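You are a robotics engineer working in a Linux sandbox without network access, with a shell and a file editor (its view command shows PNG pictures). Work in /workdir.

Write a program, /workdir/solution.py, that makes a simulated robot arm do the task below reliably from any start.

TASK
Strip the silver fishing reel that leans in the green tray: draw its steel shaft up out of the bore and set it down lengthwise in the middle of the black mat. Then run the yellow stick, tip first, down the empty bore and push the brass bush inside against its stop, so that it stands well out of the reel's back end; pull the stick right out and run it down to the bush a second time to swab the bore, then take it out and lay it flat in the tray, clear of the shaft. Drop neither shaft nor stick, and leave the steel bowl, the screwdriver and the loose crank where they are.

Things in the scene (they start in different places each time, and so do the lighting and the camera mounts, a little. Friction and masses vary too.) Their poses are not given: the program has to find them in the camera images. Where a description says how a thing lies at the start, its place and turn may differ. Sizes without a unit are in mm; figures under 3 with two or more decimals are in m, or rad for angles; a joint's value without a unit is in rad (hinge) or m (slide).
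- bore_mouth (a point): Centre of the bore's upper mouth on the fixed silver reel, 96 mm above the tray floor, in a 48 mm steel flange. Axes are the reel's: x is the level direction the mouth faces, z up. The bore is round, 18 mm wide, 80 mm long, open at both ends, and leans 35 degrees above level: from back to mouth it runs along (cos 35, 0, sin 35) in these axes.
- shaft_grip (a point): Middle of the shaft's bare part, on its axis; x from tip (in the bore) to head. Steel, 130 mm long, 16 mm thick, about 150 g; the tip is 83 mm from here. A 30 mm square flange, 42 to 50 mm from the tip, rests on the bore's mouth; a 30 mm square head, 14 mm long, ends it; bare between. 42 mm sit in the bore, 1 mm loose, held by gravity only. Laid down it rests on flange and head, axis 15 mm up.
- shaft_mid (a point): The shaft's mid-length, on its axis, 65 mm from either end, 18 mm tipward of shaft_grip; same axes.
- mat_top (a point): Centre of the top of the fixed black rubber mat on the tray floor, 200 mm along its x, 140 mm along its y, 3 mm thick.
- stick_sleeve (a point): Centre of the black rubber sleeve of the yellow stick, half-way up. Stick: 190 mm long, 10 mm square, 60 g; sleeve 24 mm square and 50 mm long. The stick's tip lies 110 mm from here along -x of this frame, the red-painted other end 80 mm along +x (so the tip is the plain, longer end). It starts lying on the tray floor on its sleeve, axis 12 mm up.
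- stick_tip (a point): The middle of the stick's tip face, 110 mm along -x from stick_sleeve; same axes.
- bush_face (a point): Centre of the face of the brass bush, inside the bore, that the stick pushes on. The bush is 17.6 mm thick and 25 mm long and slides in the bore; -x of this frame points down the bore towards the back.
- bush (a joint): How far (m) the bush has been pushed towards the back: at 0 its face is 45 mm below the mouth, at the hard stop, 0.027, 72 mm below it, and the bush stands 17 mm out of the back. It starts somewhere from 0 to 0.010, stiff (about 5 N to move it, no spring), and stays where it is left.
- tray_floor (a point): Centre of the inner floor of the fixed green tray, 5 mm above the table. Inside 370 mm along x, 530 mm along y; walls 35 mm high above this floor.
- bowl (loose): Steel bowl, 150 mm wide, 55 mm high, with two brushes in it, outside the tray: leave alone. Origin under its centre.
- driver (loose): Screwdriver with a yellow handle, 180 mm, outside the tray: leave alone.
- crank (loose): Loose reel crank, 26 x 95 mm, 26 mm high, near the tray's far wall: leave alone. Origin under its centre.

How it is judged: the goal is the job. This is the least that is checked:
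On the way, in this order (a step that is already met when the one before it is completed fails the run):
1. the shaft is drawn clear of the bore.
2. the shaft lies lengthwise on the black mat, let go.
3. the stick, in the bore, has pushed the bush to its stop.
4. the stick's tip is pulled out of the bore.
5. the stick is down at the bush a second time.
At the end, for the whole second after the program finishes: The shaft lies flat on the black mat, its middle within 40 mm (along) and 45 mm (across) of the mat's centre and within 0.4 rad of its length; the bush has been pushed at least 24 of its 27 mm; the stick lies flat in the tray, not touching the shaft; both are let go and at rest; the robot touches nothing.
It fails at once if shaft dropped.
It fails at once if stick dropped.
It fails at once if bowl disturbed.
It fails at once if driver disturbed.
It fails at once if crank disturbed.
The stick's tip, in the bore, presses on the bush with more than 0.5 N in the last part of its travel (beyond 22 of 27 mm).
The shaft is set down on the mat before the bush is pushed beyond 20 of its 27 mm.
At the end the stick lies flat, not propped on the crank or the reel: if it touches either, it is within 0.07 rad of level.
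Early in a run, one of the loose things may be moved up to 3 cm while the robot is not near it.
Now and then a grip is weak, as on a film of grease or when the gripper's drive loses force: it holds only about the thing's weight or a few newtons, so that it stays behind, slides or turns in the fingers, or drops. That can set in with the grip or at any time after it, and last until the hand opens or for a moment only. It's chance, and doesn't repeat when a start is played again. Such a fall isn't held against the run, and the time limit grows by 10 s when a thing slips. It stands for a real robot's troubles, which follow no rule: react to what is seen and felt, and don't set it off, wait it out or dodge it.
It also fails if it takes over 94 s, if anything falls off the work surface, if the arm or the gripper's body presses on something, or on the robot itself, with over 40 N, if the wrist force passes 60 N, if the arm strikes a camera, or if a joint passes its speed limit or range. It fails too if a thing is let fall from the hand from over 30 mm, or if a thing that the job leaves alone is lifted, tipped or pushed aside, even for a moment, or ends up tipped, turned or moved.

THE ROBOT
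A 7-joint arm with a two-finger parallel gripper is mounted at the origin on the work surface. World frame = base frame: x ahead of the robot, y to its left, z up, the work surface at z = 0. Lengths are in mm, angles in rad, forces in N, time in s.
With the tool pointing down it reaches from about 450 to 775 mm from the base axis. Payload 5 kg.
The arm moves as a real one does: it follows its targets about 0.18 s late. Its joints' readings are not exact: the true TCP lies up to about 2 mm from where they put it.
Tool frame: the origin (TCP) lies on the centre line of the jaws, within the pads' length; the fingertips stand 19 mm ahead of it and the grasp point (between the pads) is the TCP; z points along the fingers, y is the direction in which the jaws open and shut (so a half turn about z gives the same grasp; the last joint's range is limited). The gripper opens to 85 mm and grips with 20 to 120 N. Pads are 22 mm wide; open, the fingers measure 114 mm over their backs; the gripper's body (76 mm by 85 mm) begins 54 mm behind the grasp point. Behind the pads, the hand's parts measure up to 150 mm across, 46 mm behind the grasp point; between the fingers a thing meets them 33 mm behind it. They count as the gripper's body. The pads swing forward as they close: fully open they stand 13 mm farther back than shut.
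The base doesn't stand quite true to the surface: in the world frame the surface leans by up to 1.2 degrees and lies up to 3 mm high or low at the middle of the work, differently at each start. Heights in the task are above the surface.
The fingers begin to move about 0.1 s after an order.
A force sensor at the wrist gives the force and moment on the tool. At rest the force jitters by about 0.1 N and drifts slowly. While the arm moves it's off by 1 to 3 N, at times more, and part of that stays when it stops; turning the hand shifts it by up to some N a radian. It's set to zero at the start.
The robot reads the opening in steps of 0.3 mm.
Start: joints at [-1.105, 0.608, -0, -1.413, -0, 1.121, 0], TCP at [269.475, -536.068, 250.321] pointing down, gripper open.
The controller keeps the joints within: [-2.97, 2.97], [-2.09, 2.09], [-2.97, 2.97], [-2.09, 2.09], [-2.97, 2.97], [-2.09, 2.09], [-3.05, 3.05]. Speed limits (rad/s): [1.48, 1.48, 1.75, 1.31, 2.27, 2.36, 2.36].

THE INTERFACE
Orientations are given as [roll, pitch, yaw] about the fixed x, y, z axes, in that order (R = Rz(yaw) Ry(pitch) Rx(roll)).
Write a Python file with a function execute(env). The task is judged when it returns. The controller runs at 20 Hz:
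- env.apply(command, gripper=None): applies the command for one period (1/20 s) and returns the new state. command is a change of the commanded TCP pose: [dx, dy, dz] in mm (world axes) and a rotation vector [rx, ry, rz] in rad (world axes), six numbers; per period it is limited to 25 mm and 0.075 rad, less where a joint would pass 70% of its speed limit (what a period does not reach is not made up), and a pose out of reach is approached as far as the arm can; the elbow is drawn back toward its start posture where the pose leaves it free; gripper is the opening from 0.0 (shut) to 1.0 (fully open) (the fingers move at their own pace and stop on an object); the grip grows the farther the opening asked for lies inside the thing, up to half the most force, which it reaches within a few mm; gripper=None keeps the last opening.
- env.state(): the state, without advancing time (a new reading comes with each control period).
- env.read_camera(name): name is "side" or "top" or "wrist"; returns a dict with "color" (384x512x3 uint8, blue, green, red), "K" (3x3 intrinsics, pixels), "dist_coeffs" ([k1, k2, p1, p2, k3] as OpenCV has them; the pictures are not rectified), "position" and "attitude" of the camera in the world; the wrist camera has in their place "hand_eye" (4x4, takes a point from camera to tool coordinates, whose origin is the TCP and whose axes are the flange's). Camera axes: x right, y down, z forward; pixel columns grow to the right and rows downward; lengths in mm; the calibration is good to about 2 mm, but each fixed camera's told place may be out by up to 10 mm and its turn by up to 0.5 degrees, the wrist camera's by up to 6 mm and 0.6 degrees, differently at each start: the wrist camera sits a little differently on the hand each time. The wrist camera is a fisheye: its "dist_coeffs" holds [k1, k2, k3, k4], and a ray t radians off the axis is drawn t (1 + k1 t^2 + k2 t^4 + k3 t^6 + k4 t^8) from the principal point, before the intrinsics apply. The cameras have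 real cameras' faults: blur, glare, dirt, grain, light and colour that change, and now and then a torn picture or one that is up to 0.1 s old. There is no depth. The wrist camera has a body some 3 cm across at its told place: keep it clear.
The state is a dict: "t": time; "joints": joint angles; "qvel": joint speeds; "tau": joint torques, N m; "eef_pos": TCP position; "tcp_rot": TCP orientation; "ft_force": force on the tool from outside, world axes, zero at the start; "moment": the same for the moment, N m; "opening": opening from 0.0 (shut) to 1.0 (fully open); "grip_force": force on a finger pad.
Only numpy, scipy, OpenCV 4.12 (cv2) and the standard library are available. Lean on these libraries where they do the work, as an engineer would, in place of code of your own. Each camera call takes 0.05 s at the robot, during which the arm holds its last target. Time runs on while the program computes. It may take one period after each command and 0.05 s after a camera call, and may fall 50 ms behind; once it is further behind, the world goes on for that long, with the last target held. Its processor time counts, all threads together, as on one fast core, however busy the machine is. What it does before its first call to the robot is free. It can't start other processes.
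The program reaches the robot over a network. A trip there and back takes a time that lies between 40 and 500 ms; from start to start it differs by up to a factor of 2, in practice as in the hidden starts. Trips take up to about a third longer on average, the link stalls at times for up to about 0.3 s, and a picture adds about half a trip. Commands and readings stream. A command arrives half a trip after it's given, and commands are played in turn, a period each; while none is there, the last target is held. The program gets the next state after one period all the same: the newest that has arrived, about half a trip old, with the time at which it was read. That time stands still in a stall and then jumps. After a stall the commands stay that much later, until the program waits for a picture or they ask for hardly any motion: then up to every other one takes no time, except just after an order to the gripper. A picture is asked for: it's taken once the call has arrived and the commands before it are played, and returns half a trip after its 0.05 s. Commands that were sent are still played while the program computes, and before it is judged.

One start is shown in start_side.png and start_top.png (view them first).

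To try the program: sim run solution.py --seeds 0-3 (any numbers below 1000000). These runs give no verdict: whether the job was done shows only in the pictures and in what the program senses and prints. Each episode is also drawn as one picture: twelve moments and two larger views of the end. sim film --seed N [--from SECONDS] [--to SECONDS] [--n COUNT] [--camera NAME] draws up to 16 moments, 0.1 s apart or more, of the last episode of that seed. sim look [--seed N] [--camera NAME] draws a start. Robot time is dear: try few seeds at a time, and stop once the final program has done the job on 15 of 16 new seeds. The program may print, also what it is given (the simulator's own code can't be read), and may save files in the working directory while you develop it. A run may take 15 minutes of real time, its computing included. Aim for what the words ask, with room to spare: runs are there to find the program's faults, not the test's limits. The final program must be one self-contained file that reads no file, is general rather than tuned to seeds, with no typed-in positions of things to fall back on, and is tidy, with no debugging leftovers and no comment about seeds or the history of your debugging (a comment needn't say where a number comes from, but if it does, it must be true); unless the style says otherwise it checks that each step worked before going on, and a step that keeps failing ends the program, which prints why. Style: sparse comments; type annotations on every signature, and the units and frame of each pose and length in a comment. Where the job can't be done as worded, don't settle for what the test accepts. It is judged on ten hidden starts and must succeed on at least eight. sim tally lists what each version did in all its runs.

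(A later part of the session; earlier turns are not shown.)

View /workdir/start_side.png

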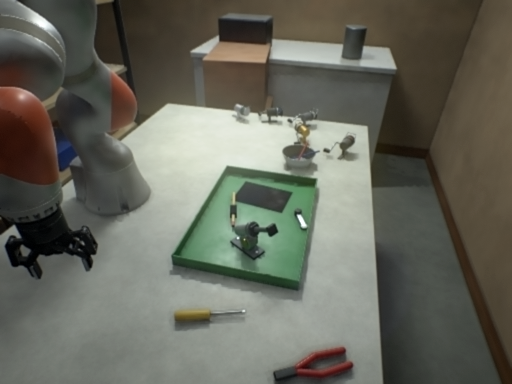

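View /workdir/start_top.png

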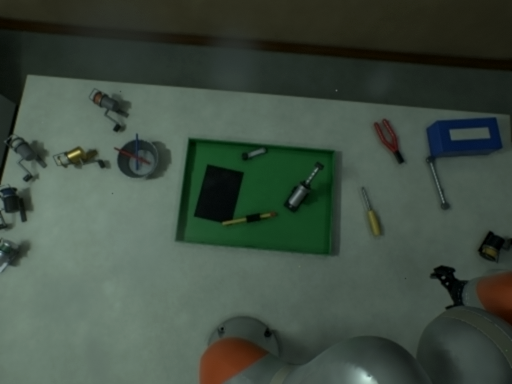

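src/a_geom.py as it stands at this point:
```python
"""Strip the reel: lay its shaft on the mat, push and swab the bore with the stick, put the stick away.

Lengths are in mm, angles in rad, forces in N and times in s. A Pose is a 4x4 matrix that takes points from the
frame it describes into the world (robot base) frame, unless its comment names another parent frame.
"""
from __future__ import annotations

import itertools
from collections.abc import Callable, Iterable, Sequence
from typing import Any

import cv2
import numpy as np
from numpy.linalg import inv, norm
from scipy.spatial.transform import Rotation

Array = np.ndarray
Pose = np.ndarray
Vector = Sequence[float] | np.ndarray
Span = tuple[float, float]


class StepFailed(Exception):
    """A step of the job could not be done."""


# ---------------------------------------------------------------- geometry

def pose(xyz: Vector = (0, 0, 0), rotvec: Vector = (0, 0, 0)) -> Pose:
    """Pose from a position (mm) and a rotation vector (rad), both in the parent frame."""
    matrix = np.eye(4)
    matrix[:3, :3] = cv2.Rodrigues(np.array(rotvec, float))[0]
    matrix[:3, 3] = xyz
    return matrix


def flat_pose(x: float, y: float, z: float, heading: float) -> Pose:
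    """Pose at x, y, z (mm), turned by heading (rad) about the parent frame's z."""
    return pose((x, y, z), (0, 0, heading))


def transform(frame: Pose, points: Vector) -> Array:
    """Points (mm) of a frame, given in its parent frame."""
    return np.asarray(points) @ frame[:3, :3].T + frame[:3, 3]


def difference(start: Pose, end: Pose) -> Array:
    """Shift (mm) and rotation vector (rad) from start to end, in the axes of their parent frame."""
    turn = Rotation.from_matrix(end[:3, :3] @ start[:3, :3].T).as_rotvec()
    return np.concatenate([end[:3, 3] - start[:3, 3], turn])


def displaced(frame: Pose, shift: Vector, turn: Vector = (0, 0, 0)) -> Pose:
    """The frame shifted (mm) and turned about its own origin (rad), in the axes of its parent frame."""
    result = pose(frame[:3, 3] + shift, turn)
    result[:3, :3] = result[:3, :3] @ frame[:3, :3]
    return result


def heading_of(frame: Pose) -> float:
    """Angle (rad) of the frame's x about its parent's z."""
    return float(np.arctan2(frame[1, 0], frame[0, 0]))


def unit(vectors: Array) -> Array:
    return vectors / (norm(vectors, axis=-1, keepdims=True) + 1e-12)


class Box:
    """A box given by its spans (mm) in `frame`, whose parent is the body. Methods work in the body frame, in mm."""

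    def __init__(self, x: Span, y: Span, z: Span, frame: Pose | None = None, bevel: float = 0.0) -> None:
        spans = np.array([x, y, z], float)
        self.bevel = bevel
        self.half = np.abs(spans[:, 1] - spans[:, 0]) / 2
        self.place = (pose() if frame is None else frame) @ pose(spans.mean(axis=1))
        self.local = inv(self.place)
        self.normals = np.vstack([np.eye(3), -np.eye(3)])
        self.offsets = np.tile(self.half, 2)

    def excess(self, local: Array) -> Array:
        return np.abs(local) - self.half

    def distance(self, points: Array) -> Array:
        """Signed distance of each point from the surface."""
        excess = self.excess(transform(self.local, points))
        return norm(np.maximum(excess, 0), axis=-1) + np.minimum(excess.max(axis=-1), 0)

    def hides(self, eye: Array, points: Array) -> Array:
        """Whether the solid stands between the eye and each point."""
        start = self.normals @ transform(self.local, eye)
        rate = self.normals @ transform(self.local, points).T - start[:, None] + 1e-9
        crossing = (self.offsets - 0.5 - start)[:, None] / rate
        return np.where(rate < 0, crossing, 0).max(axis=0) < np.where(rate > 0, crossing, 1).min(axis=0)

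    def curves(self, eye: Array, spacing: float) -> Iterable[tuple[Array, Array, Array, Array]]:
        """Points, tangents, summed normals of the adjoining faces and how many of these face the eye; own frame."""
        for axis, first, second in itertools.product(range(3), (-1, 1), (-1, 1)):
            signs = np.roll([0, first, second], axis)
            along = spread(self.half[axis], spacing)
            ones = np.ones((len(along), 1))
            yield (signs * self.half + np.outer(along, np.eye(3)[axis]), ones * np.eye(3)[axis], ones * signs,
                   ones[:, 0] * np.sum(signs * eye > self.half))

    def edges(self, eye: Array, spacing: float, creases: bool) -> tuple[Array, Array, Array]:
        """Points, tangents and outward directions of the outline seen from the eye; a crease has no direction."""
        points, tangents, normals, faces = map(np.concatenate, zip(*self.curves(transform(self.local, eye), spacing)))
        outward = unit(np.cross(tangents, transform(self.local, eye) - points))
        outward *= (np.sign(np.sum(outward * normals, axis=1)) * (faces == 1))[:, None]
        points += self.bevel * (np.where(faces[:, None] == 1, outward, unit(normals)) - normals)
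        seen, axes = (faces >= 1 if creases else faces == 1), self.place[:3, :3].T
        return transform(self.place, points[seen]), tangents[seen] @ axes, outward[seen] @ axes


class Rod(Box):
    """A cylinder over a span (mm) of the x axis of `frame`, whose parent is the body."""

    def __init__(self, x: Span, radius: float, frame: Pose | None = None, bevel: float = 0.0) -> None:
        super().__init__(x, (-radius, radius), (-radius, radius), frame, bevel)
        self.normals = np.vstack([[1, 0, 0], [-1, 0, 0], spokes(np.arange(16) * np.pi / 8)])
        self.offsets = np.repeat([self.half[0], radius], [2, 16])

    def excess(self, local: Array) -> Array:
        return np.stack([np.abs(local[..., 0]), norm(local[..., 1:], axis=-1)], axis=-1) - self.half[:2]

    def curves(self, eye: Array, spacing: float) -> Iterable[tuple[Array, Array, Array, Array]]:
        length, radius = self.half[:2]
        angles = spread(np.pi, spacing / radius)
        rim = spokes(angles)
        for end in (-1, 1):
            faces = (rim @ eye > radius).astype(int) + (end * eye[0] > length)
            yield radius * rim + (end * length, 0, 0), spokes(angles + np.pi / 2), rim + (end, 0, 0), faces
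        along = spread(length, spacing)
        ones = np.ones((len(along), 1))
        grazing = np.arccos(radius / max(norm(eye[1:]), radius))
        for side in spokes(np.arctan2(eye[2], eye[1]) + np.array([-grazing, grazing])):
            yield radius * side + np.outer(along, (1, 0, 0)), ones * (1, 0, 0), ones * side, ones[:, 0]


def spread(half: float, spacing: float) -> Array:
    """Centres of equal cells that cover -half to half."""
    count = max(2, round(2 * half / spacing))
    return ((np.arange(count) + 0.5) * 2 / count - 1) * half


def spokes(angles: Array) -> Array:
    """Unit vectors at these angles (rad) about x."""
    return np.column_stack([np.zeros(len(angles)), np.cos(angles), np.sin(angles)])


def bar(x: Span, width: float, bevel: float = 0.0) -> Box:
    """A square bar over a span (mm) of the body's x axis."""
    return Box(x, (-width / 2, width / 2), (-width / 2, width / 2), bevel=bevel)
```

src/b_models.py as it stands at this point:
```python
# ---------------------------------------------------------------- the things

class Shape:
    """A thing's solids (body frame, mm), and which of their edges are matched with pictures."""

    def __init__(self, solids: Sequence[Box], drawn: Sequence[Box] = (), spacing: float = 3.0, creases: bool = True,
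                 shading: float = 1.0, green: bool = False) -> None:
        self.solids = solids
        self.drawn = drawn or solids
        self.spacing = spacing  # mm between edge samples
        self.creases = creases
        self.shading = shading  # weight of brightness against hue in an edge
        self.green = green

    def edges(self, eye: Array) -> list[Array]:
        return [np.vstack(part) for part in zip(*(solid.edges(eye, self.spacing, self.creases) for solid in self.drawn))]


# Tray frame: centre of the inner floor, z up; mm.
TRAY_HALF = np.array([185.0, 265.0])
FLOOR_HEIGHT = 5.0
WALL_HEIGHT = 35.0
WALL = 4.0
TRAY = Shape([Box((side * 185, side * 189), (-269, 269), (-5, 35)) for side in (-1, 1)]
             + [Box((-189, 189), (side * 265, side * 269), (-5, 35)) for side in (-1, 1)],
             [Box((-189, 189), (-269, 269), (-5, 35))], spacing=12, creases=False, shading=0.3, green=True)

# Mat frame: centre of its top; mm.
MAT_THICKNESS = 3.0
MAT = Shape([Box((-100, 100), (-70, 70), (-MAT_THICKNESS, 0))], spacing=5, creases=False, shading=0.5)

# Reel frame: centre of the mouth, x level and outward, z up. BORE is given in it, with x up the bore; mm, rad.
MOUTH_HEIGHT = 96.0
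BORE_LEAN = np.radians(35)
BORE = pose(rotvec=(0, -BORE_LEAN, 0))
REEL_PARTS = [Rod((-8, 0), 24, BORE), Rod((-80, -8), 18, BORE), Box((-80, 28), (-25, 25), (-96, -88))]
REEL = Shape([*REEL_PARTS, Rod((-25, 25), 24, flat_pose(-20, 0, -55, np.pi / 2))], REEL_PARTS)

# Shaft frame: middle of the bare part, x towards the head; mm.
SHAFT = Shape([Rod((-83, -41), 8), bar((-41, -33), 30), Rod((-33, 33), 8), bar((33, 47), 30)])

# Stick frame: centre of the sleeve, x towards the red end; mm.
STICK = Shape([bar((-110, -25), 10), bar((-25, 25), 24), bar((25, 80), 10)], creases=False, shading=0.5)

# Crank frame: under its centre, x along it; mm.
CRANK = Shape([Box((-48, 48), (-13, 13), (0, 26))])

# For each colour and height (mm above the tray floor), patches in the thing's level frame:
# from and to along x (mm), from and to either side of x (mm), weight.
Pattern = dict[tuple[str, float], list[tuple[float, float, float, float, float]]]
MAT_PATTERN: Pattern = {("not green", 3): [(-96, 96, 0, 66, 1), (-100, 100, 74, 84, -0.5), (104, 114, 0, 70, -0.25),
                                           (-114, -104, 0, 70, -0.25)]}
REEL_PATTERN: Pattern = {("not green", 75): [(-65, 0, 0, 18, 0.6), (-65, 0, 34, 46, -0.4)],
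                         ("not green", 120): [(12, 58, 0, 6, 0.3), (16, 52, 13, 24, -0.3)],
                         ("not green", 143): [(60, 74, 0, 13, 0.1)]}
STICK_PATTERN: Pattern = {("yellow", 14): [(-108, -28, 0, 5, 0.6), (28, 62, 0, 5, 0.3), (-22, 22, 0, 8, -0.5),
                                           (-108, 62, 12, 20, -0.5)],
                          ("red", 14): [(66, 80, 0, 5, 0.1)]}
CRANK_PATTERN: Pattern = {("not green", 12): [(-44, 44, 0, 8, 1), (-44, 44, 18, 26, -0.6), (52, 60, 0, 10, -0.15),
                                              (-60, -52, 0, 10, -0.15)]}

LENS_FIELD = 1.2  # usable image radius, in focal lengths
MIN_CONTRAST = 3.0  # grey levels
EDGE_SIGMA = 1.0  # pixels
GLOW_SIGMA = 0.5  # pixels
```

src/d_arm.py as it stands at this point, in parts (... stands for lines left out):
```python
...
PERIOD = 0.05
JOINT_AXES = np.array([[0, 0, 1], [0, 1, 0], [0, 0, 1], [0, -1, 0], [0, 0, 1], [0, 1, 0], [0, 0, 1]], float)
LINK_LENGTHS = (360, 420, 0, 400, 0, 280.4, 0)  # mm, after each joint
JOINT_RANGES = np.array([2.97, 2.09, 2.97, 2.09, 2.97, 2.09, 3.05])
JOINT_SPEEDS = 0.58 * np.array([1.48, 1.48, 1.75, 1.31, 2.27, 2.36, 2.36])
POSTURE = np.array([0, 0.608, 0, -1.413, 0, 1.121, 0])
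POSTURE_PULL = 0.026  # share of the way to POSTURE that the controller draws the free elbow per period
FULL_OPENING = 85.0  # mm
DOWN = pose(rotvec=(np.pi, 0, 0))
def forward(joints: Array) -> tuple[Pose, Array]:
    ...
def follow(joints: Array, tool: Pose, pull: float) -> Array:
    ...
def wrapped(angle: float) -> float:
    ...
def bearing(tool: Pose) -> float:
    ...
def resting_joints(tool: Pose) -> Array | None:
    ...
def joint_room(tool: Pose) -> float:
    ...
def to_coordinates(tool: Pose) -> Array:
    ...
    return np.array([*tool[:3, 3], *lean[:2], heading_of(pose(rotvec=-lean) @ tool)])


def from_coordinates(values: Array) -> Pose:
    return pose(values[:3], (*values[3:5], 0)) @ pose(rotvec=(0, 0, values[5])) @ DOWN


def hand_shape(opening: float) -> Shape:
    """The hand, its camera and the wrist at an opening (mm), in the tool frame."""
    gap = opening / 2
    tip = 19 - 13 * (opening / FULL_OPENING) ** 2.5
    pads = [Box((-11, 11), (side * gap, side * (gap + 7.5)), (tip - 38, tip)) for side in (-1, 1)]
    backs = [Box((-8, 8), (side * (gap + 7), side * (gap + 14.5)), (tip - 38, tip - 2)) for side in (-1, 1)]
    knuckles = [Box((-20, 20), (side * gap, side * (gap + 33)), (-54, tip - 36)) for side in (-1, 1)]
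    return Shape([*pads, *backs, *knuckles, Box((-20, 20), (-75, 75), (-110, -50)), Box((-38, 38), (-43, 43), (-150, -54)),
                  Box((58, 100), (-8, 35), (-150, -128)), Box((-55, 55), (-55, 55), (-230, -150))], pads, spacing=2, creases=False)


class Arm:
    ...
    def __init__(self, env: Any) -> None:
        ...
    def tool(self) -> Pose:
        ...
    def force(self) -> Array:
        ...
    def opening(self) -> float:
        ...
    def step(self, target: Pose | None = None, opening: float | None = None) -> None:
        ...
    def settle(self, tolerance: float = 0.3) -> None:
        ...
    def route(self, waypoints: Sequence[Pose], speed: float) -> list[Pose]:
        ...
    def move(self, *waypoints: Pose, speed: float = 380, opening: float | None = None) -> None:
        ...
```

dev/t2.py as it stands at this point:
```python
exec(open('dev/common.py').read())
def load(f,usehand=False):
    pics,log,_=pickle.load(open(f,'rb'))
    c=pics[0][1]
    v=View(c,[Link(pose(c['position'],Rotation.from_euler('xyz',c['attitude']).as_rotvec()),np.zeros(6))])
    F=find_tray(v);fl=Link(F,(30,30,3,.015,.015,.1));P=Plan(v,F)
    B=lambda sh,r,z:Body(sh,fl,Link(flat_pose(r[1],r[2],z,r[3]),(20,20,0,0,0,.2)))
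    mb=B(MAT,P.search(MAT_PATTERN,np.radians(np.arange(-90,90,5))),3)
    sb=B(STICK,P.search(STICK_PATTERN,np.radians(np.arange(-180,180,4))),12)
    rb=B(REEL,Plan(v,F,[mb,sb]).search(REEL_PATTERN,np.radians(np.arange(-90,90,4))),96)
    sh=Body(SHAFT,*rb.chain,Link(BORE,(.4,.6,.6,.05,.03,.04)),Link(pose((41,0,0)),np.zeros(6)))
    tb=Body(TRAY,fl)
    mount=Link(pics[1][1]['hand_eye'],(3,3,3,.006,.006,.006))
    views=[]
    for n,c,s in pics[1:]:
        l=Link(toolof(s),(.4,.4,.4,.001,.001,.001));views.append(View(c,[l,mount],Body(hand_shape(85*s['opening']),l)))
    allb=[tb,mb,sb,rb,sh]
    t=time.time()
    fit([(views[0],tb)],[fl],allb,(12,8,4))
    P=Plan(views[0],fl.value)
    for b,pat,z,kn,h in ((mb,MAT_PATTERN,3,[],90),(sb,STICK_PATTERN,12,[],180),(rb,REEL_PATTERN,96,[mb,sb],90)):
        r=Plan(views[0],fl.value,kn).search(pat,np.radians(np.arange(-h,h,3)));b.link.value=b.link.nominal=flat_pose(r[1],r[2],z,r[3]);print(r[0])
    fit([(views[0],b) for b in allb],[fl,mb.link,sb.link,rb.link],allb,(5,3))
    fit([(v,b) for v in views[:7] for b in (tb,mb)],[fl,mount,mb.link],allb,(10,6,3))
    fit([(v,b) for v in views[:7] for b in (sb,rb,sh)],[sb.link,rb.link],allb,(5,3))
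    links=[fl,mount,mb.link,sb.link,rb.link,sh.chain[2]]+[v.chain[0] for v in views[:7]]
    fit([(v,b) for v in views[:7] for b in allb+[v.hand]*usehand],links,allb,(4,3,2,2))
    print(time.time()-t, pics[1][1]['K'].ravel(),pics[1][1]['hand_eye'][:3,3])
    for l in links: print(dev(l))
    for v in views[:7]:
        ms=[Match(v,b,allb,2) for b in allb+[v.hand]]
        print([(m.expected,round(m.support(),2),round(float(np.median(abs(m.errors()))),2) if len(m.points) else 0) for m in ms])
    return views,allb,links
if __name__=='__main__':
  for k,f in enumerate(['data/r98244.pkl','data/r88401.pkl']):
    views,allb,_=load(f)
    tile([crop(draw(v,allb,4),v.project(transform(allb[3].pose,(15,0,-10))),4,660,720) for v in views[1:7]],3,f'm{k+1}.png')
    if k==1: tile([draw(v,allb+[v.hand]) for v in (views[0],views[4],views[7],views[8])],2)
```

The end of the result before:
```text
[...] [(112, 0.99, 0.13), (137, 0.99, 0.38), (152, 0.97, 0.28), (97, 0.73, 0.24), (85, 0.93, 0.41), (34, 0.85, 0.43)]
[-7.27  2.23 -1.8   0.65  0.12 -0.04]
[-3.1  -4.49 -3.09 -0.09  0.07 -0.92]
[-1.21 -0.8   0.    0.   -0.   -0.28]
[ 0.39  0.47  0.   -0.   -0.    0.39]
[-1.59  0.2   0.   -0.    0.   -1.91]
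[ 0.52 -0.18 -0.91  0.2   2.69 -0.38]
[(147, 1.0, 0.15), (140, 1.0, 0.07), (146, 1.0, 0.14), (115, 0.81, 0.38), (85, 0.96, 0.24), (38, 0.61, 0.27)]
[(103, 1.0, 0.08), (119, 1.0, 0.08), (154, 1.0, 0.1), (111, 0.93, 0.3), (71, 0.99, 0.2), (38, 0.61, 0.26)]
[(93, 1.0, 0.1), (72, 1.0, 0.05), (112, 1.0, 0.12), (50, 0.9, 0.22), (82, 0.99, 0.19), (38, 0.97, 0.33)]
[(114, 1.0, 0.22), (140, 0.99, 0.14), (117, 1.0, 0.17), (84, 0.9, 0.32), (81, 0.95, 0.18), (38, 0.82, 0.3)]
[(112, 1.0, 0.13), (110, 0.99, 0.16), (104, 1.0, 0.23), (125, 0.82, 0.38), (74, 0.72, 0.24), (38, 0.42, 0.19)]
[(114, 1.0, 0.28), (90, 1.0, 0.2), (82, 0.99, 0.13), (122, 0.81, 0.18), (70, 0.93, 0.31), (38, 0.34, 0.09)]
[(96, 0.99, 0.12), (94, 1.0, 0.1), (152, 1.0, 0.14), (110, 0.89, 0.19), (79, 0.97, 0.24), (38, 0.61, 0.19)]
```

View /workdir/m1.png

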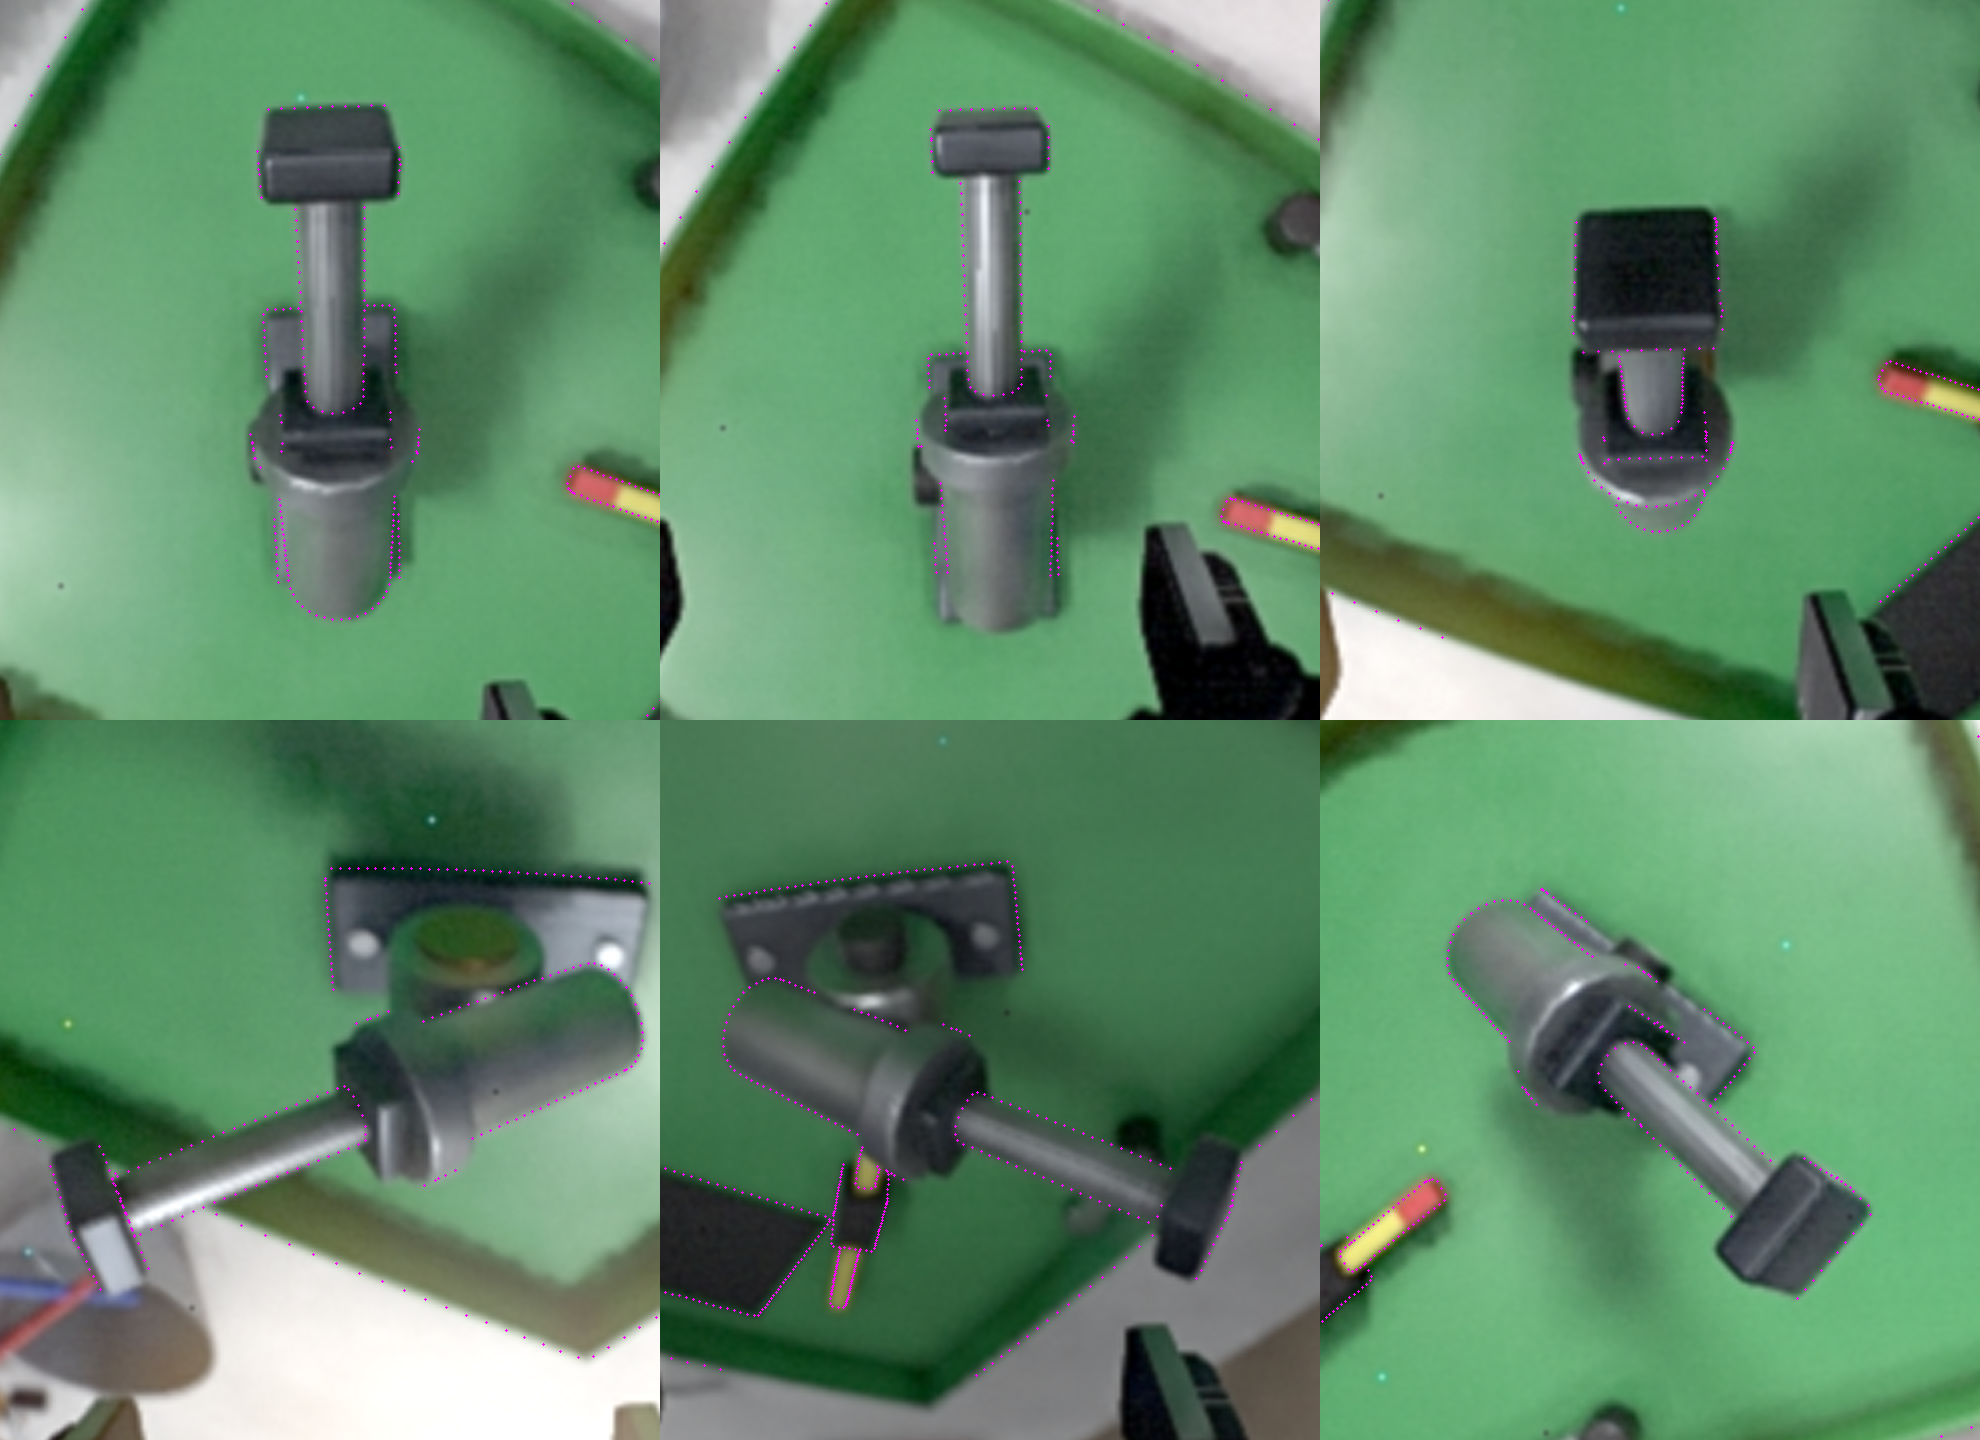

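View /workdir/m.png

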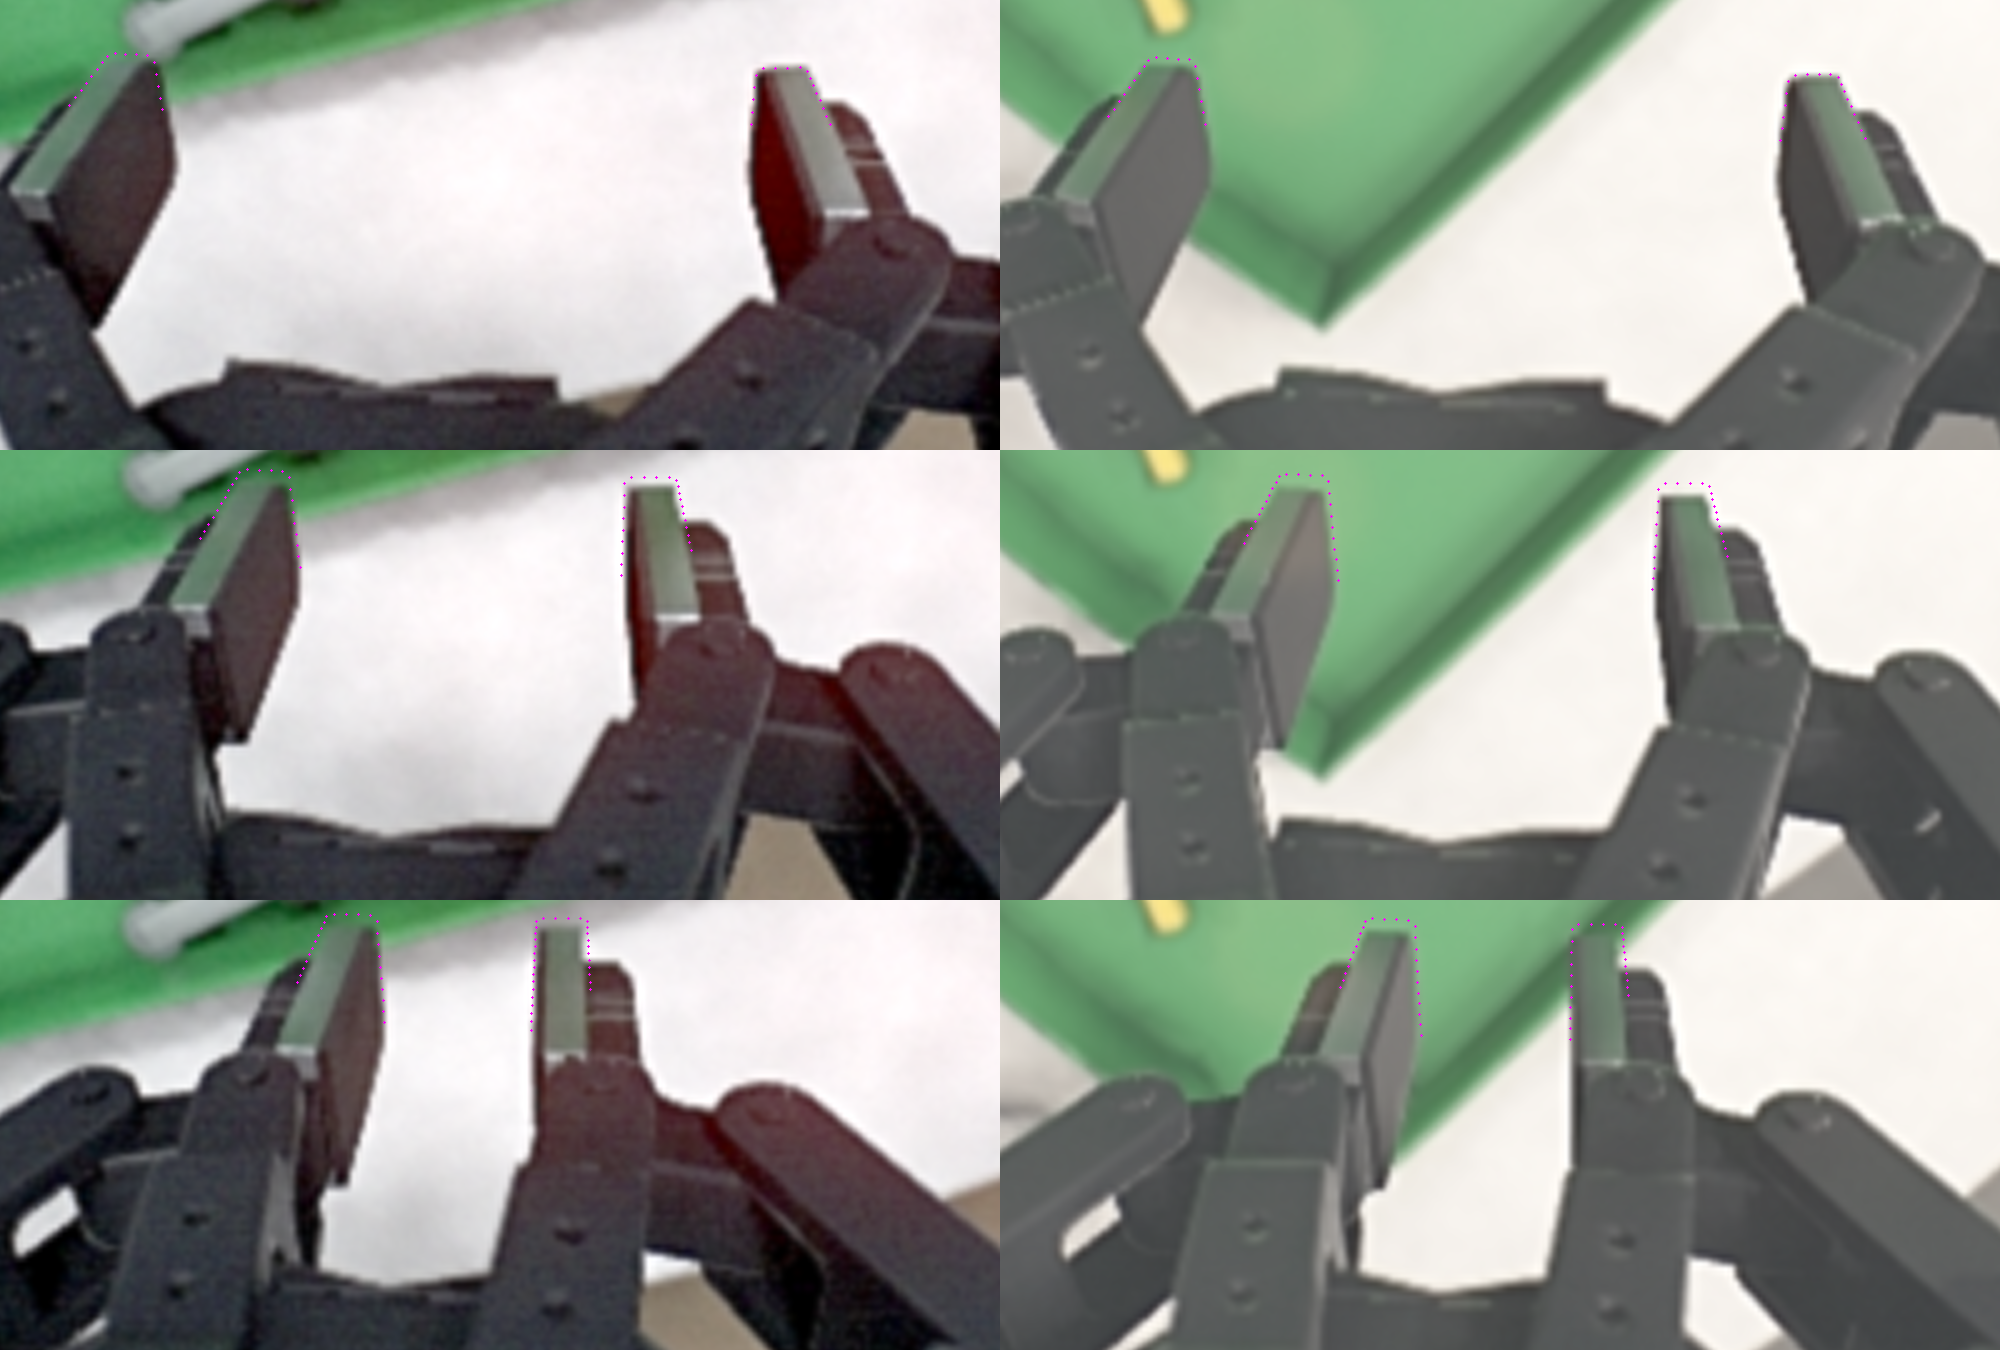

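```bash
cd /workdir; python3 - <<'E'
s=open('src/a_geom.py').read()
s=s.replace('(self.offsets - 0.5 - start)','(self.offsets - 0.5 - 0.3 * self.bevel - start)')
open('src/a_geom.py','w').write(s)
s=open('src/b_models.py').read()
s=s.replace('Rod((-8, 0), 24, BORE), Rod((-80, -8), 18, BORE), Box((-80, 28), (-25, 25), (-96, -88))','Rod((-10, 0), 24, BORE, 1.5), Rod((-80, -9), 18, BORE, 1), Box((-85, 26), (-25, 25), (-96, -88), bevel=1.5)')
s=s.replace('Rod((-25, 25), 24, flat_pose(-20, 0, -55, np.pi / 2))','Rod((-23, 21), 27, flat_pose(-22, 0, -60, np.pi / 2)), Rod((20, 32), 11, flat_pose(-22, 0, -60, np.pi / 2))')
s=s.replace('bar((-41, -33), 30)','bar((-41, -33), 30, 1.5)').replace('bar((33, 47), 30)])','bar((33, 47), 30, 2.5)], spacing=2.5, creases=False, shading=0.7)')
s=s.replace('[bar((-110, -25), 10), bar((-25, 25), 24), bar((25, 80), 10)], creases','[bar((-110, -24), 10, 1), bar((-25, 25), 24, 2.5), bar((24, 80), 10, 1)], spacing=2.5, creases')
open('src/b_models.py','w').write(s)
s=open('src/d_arm.py').read()
a=s.index('def hand_shape');b=s.index('class Arm')
s=s[:a]+'''def hand_shape(opening: float, bulky: bool = False) -> Shape:
    """The hand at an opening (mm), in the tool frame: as its camera sees it, or the bulk that has to be kept clear."""
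    gap = opening / 2
    tip = FINGERTIP - 13 * (opening / FULL_OPENING) ** 2.5

    def pair(half_width: float, inner: float, outer: float, z: Span) -> list[Box]:
        return [Box((-half_width, half_width), (side * (gap + inner), side * (gap + outer)), z) for side in (-1, 1)]

    if bulky:
        return Shape([*pair(11, 0, 14.5, (tip - 38, tip)), *pair(20, 0, 33, (-54, tip - 36)),
                      Box((-20, 20), (-75, 75), (-110, -46)), Box((-38, 38), (-43, 43), (-150, -54)),
                      Box((59, 99), (-6, 34), (-144, -104)), Box((-55, 55), (-55, 55), (-190, -150))])
    pads = pair(11, 0, 7, (tip - 38, tip - 3.2))
    return Shape([*pads, *pair(8, 7, 14.5, (tip - 38, tip - 8)), *pair(18, -2, 40, (-80, tip - 42)),
                  Box((-33, 33), (-75, 75), (-150, -74))], pads, spacing=2, creases=False)


'''+s[b:]
s=s.replace('DOWN = ','FINGERTIP = 19.0  # mm ahead of the TCP\nDOWN = ')
open('src/d_arm.py','w').write(s)
s=open('dev/t2.py').read()
s=s.replace('Link(BORE,(.4,.6,.6,.05,.03,.04))','Link(BORE@pose((.7,0,-1),(0,.047,0)),(.3,.3,.2,.05,.006,.01))')
open('dev/t2.py','w').write(s)
E
cat > dev/t4.py <<'E'
__name__='x';exec(open('dev/t2.py').read())
for k,f in enumerate(['data/r98244.pkl','data/r88401.pkl']):
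    views,allb,links=load(f)
    ref=[l.value for l in links];rp=[b.pose for b in allb]
    if k==1: tile([crop(draw(v,allb,4),v.project(transform(allb[3].pose,(15,0,-10))),4,660,720) for v in views[1:7]],3)
    for hand in (0,1):
      for sub in ([0,1],[0,2],[0,1,4],[0,1,5],[0,1,6],[0,2,3],range(7)):
        for l,r in zip(links,ref): l.value=r
        vs=[views[i] for i in sub]
        fit([(v,b) for v in vs for b in allb+[v.hand]*hand],links,allb,(3,2,2))
        print(hand,list(sub),'mount',dev(links[1]),'reel',difference(rp[3],allb[3].pose)*[1,1,1,57,57,57])
E
python3 dev/t4.py
```

View /workdir/m.png

```text
0.9755141735076904
0.9871135205030441
0.7720680683851242
1.4988458156585693 [212.12   0.   252.67   0.   212.38 190.9    0.     0.     1.  ] [  79.21   13.71 -123.79]
[  5.71 -11.88  -1.44   0.02   0.93  -0.1 ]
[ 1.71 -2.5  -0.58  0.09  0.32 -0.42]
[ 1.7  -3.71 -0.    0.   -0.   -0.08]
[-0.19  0.74  0.    0.   -0.    0.93]
[ 1.81 -0.35  0.   -0.   -0.   -0.48]
[-0.24 -0.03 -0.15  0.21  0.76  0.03]
[-0.27  0.25 -0.22 -0.01 -0.02  0.01]
[-0.01 -0.07 -0.    0.01  0.02 -0.01]
[ 0.26 -0.02  0.01  0.    0.02 -0.02]
[-0.05 -0.15 -0.01  0.02  0.01 -0.01]
[ 0.12  0.    0.22 -0.   -0.02  0.01]
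[ 0.12  0.23  0.04 -0.01 -0.06  0.01]
[-0.13 -0.21 -0.03 -0.    0.04 -0.01]
[(154, 1.0, 0.21), (140, 1.0, 0.28), (210, 1.0, 0.12), (237, 0.73, 0.45), (179, 0.59, 0.4), (94, 0.56, 0.52)]
[(115, 0.93, 0.13), (66, 1.0, 0.33), (206, 0.99, 0.27), (191, 0.75, 0.51), (166, 0.81, 0.36), (94, 0.67, 0.4)]
[(88, 1.0, 0.19), (18, 0.8, 0.22), (204, 1.0, 0.19), (183, 0.74, 0.39), (168, 0.74, 0.33), (94, 0.74, 0.43)]
[(129, 0.95, 0.19), (85, 0.98, 0.46), (204, 0.69, 0.24), (111, 0.85, 0.46), (149, 0.84, 0.36), (94, 0.71, 0.36)]
[(89, 1.0, 0.22), (68, 1.0, 0.27), (89, 0.97, 0.4), (238, 0.58, 0.61), (174, 0.67, 0.5), (94, 0.56, 0.63)]
[(141, 0.96, 0.38), (140, 0.98, 0.38), (166, 0.96, 0.23), (252, 0.77, 0.26), (167, 0.83, 0.48), (94, 0.48, 0.45)]
[(116, 0.99, 0.18), (138, 0.99, 0.38), (205, 0.97, 0.25), (212, 0.74, 0.35), (164, 0.79, 0.49), (94, 0.64, 0.4)]
0 [0, 1] mount [ 3.28 -0.37 -0.91  0.25  0.28 -0.08] reel [-0.23 -1.75  0.6  -0.06 -0.17 -0.25]
0 [0, 2] mount [ 3.09 -1.61  0.13 -0.    0.24 -0.19] reel [-0.87 -1.45 -0.67  0.03  0.11 -0.1 ]
0 [0, 1, 4] mount [ 2.3  -1.6  -1.59  0.1   0.29 -0.32] reel [-0.14 -0.35  1.2   0.02 -0.05 -0.14]
0 [0, 1, 5] mount [ 2.75 -2.22 -0.96  0.03  0.13 -0.25] reel [ 0.06 -0.27  0.43 -0.    0.03 -0.2 ]
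0 [0, 1, 6] mount [ 1.66 -1.55 -1.3   0.19  0.31 -0.33] reel [ 0.01  0.18  0.51 -0.08 -0.06 -0.08]
0 [0, 2, 3] mount [ 2.64 -2.13 -0.32  0.16  0.3  -0.39] reel [ 0.19 -0.91 -0.56 -0.06  0.11  0.11]
0 [0, 1, 2, 3, 4, 5, 6] mount [ 1.71 -2.51 -0.58  0.09  0.32 -0.42] reel [ 0.01  0.01  0.    0.   -0.    0.  ]
1 [0, 1] mount [ 1.36 -1.18 -0.89  0.23  0.38 -0.18] reel [-0.14 -0.1   0.29 -0.14 -0.16 -0.1 ]
1 [0, 2] mount [ 1.65 -1.96 -0.57 -0.05  0.28 -0.19] reel [-1.07 -0.31 -0.09 -0.02  0.14 -0.05]
1 [0, 1, 4] mount [ 1.46 -1.54 -0.78  0.14  0.33 -0.29] reel [-0.18  0.26  0.54 -0.04 -0.05 -0.1 ]
1 [0, 1, 5] mount [ 2.01 -1.75 -0.96  0.06  0.16 -0.19] reel [-0.37 -0.16  0.85  0.02 -0.04 -0.23]
1 [0, 1, 6] mount [ 1.61 -1.41 -0.96  0.2   0.28 -0.21] reel [-0.02  0.15  0.28 -0.09 -0.04 -0.18]
1 [0, 2, 3] mount [ 1.4  -1.8  -0.79  0.15  0.34 -0.39] reel [-0.37 -0.02 -0.01 -0.09  0.12  0.14]
1 [0, 1, 2, 3, 4, 5, 6] mount [ 1.45 -2.   -0.81  0.12  0.32 -0.4 ] reel [-0.13  0.02  0.46  0.   -0.01 -0.01]
0.8620960116386414
0.99451694637537
0.9296630173921585
1.5190627574920654 [212.12   0.   252.67   0.   212.38 190.9    0.     0.     1.  ] [  79.22   13.7  -123.78]
[-7.44  1.7  -1.45  0.74  0.06  0.06]
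[-3.17 -4.38 -3.64 -0.1   0.11 -1.  ]
[-1.05 -0.37 -0.    0.   -0.   -0.3 ]
[ 0.5   0.26 -0.   -0.   -0.    0.39]
[-1.23  0.56  0.    0.   -0.   -2.08]
[-0.31 -0.02  0.1   0.29  0.37 -0.14]
[-0.14 -0.01 -0.12 -0.01  0.04  0.  ]
[-0.14 -0.02 -0.05 -0.    0.03 -0.  ]
[ 0.45 -0.21  0.    0.    0.04 -0.02]
[-0.14  0.01  0.28  0.   -0.05  0.03]
[ 0.2   0.18  0.06  0.01 -0.05  0.01]
[ 0.16  0.22 -0.33 -0.01 -0.04 -0.04]
[-0.3  -0.23  0.1   0.01  0.03 -0.01]
[(150, 1.0, 0.13), (140, 1.0, 0.08), (210, 1.0, 0.2), (192, 0.76, 0.46), (165, 0.96, 0.26), (94, 0.55, 0.56)]
[(126, 1.0, 0.08), (130, 1.0, 0.1), (208, 1.0, 0.15), (187, 0.84, 0.49), (164, 0.87, 0.42), (94, 0.64, 0.51)]
[(92, 1.0, 0.1), (91, 1.0, 0.04), (171, 0.99, 0.17), (180, 0.84, 0.36), (167, 0.95, 0.29), (94, 0.78, 0.48)]
[(143, 1.0, 0.23), (140, 0.99, 0.15), (205, 1.0, 0.19), (135, 0.79, 0.63), (130, 0.87, 0.37), (94, 0.63, 0.61)]
[(113, 1.0, 0.14), (110, 0.99, 0.08), (151, 0.98, 0.22), (233, 0.75, 0.59), (166, 0.77, 0.41), (94, 0.4, 0.78)]
[(115, 1.0, 0.21), (90, 1.0, 0.35), (152, 0.97, 0.14), (254, 0.81, 0.29), (166, 0.84, 0.37), (94, 0.4, 0.63)]
[(115, 0.99, 0.11), (94, 1.0, 0.09), (215, 1.0, 0.21), (192, 0.81, 0.36), (163, 0.93, 0.33), (94, 0.54, 0.54)]
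0 [0, 1] mount [-0.16 -0.13 -2.05  0.03 -0.08 -0.26] reel [-3.51 -2.45 -0.49 -0.11  0.04 -0.75]
0 [0, 2] mount [-0.09 -3.19 -1.74  0.04  0.06 -0.67] reel [-0.99 -3.14 -1.87  0.02  0.   -0.58]
0 [0, 1, 4] mount [-2.24 -4.55 -4.58 -0.26 -0.14 -0.42] reel [ 0.05  0.01  0.9   0.05  0.3  -0.52]
0 [0, 1, 5] mount [-0.5  -2.76 -3.34  0.17 -0.43 -0.45] reel [ 0.16 -0.55  0.04  0.29 -0.24 -0.7 ]
0 [0, 1, 6] mount [-3.1  -3.18 -3.    0.08 -0.18 -0.23] reel [ 0.07  0.91 -0.45  0.   -0.02 -0.77]
0 [0, 2, 3] mount [-0.39 -4.18 -2.63  0.09  0.05 -0.88] reel [ 0.15 -2.65 -1.09  0.03 -0.11 -0.34]
0 [0, 1, 2, 3, 4, 5, 6] mount [-3.18 -4.38 -3.64 -0.1   0.11 -1.  ] reel [-0.01  0.01  0.01  0.   -0.    0.01]
1 [0, 1] mount [-2.12 -3.12 -2.44  0.13 -0.14 -0.41] reel [-0.02 -0.17 -1.    0.01 -0.07 -0.65]
1 [0, 2] mount [-2.69 -3.61 -2.18  0.13 -0.04 -0.74] reel [-0.01 -0.07 -1.44  0.12 -0.1  -0.54]
1 [0, 1, 4] mount [-3.27 -3.5  -3.05 -0.01  0.13 -0.85] reel [-0.19  0.32 -0.03 -0.11  0.09 -0.07]
1 [0, 1, 5] mount [-1.26 -2.25 -3.13  0.22 -0.44 -0.29] reel [-0.28 -0.14  0.19  0.31 -0.34 -0.87]
1 [0, 1, 6] mount [-2.76 -2.99 -2.68  0.12 -0.04 -0.7 ] reel [ 0.04  0.32 -0.63  0.03 -0.03 -0.26]
1 [0, 2, 3] mount [-2.99 -3.6  -2.51  0.18  0.01 -0.93] reel [ 0.1   0.14 -1.04  0.08 -0.2  -0.32]
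1 [0, 1, 2, 3, 4, 5, 6] mount [-3.27 -3.95 -3.   -0.04  0.11 -1.  ] reel [-0.09 -0.01 -0.19  0.01 -0.02 -0.04]
```

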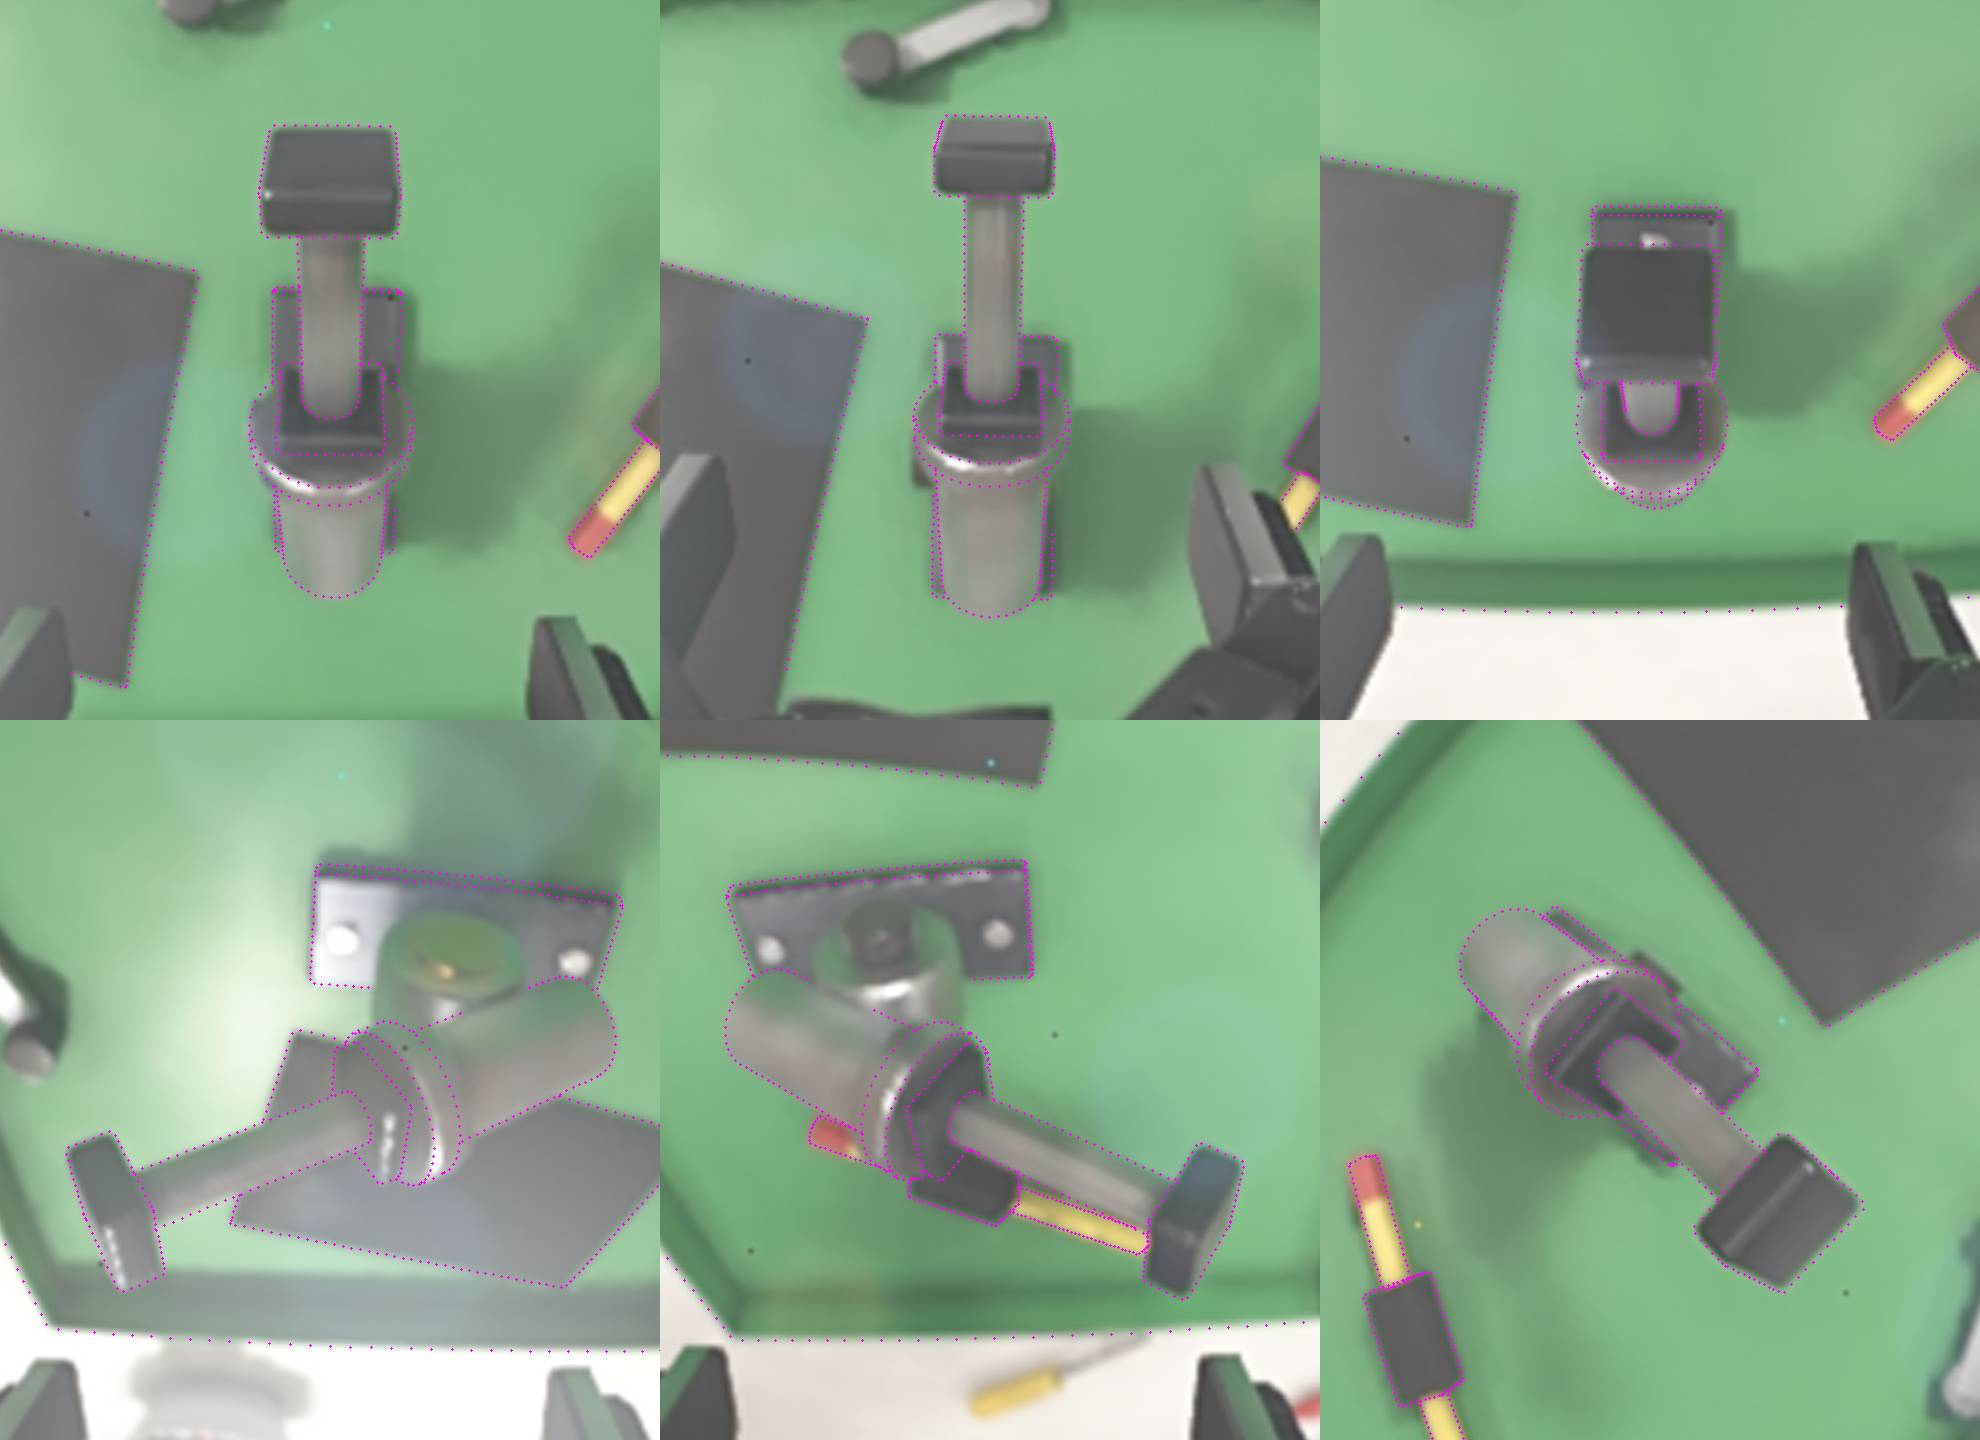

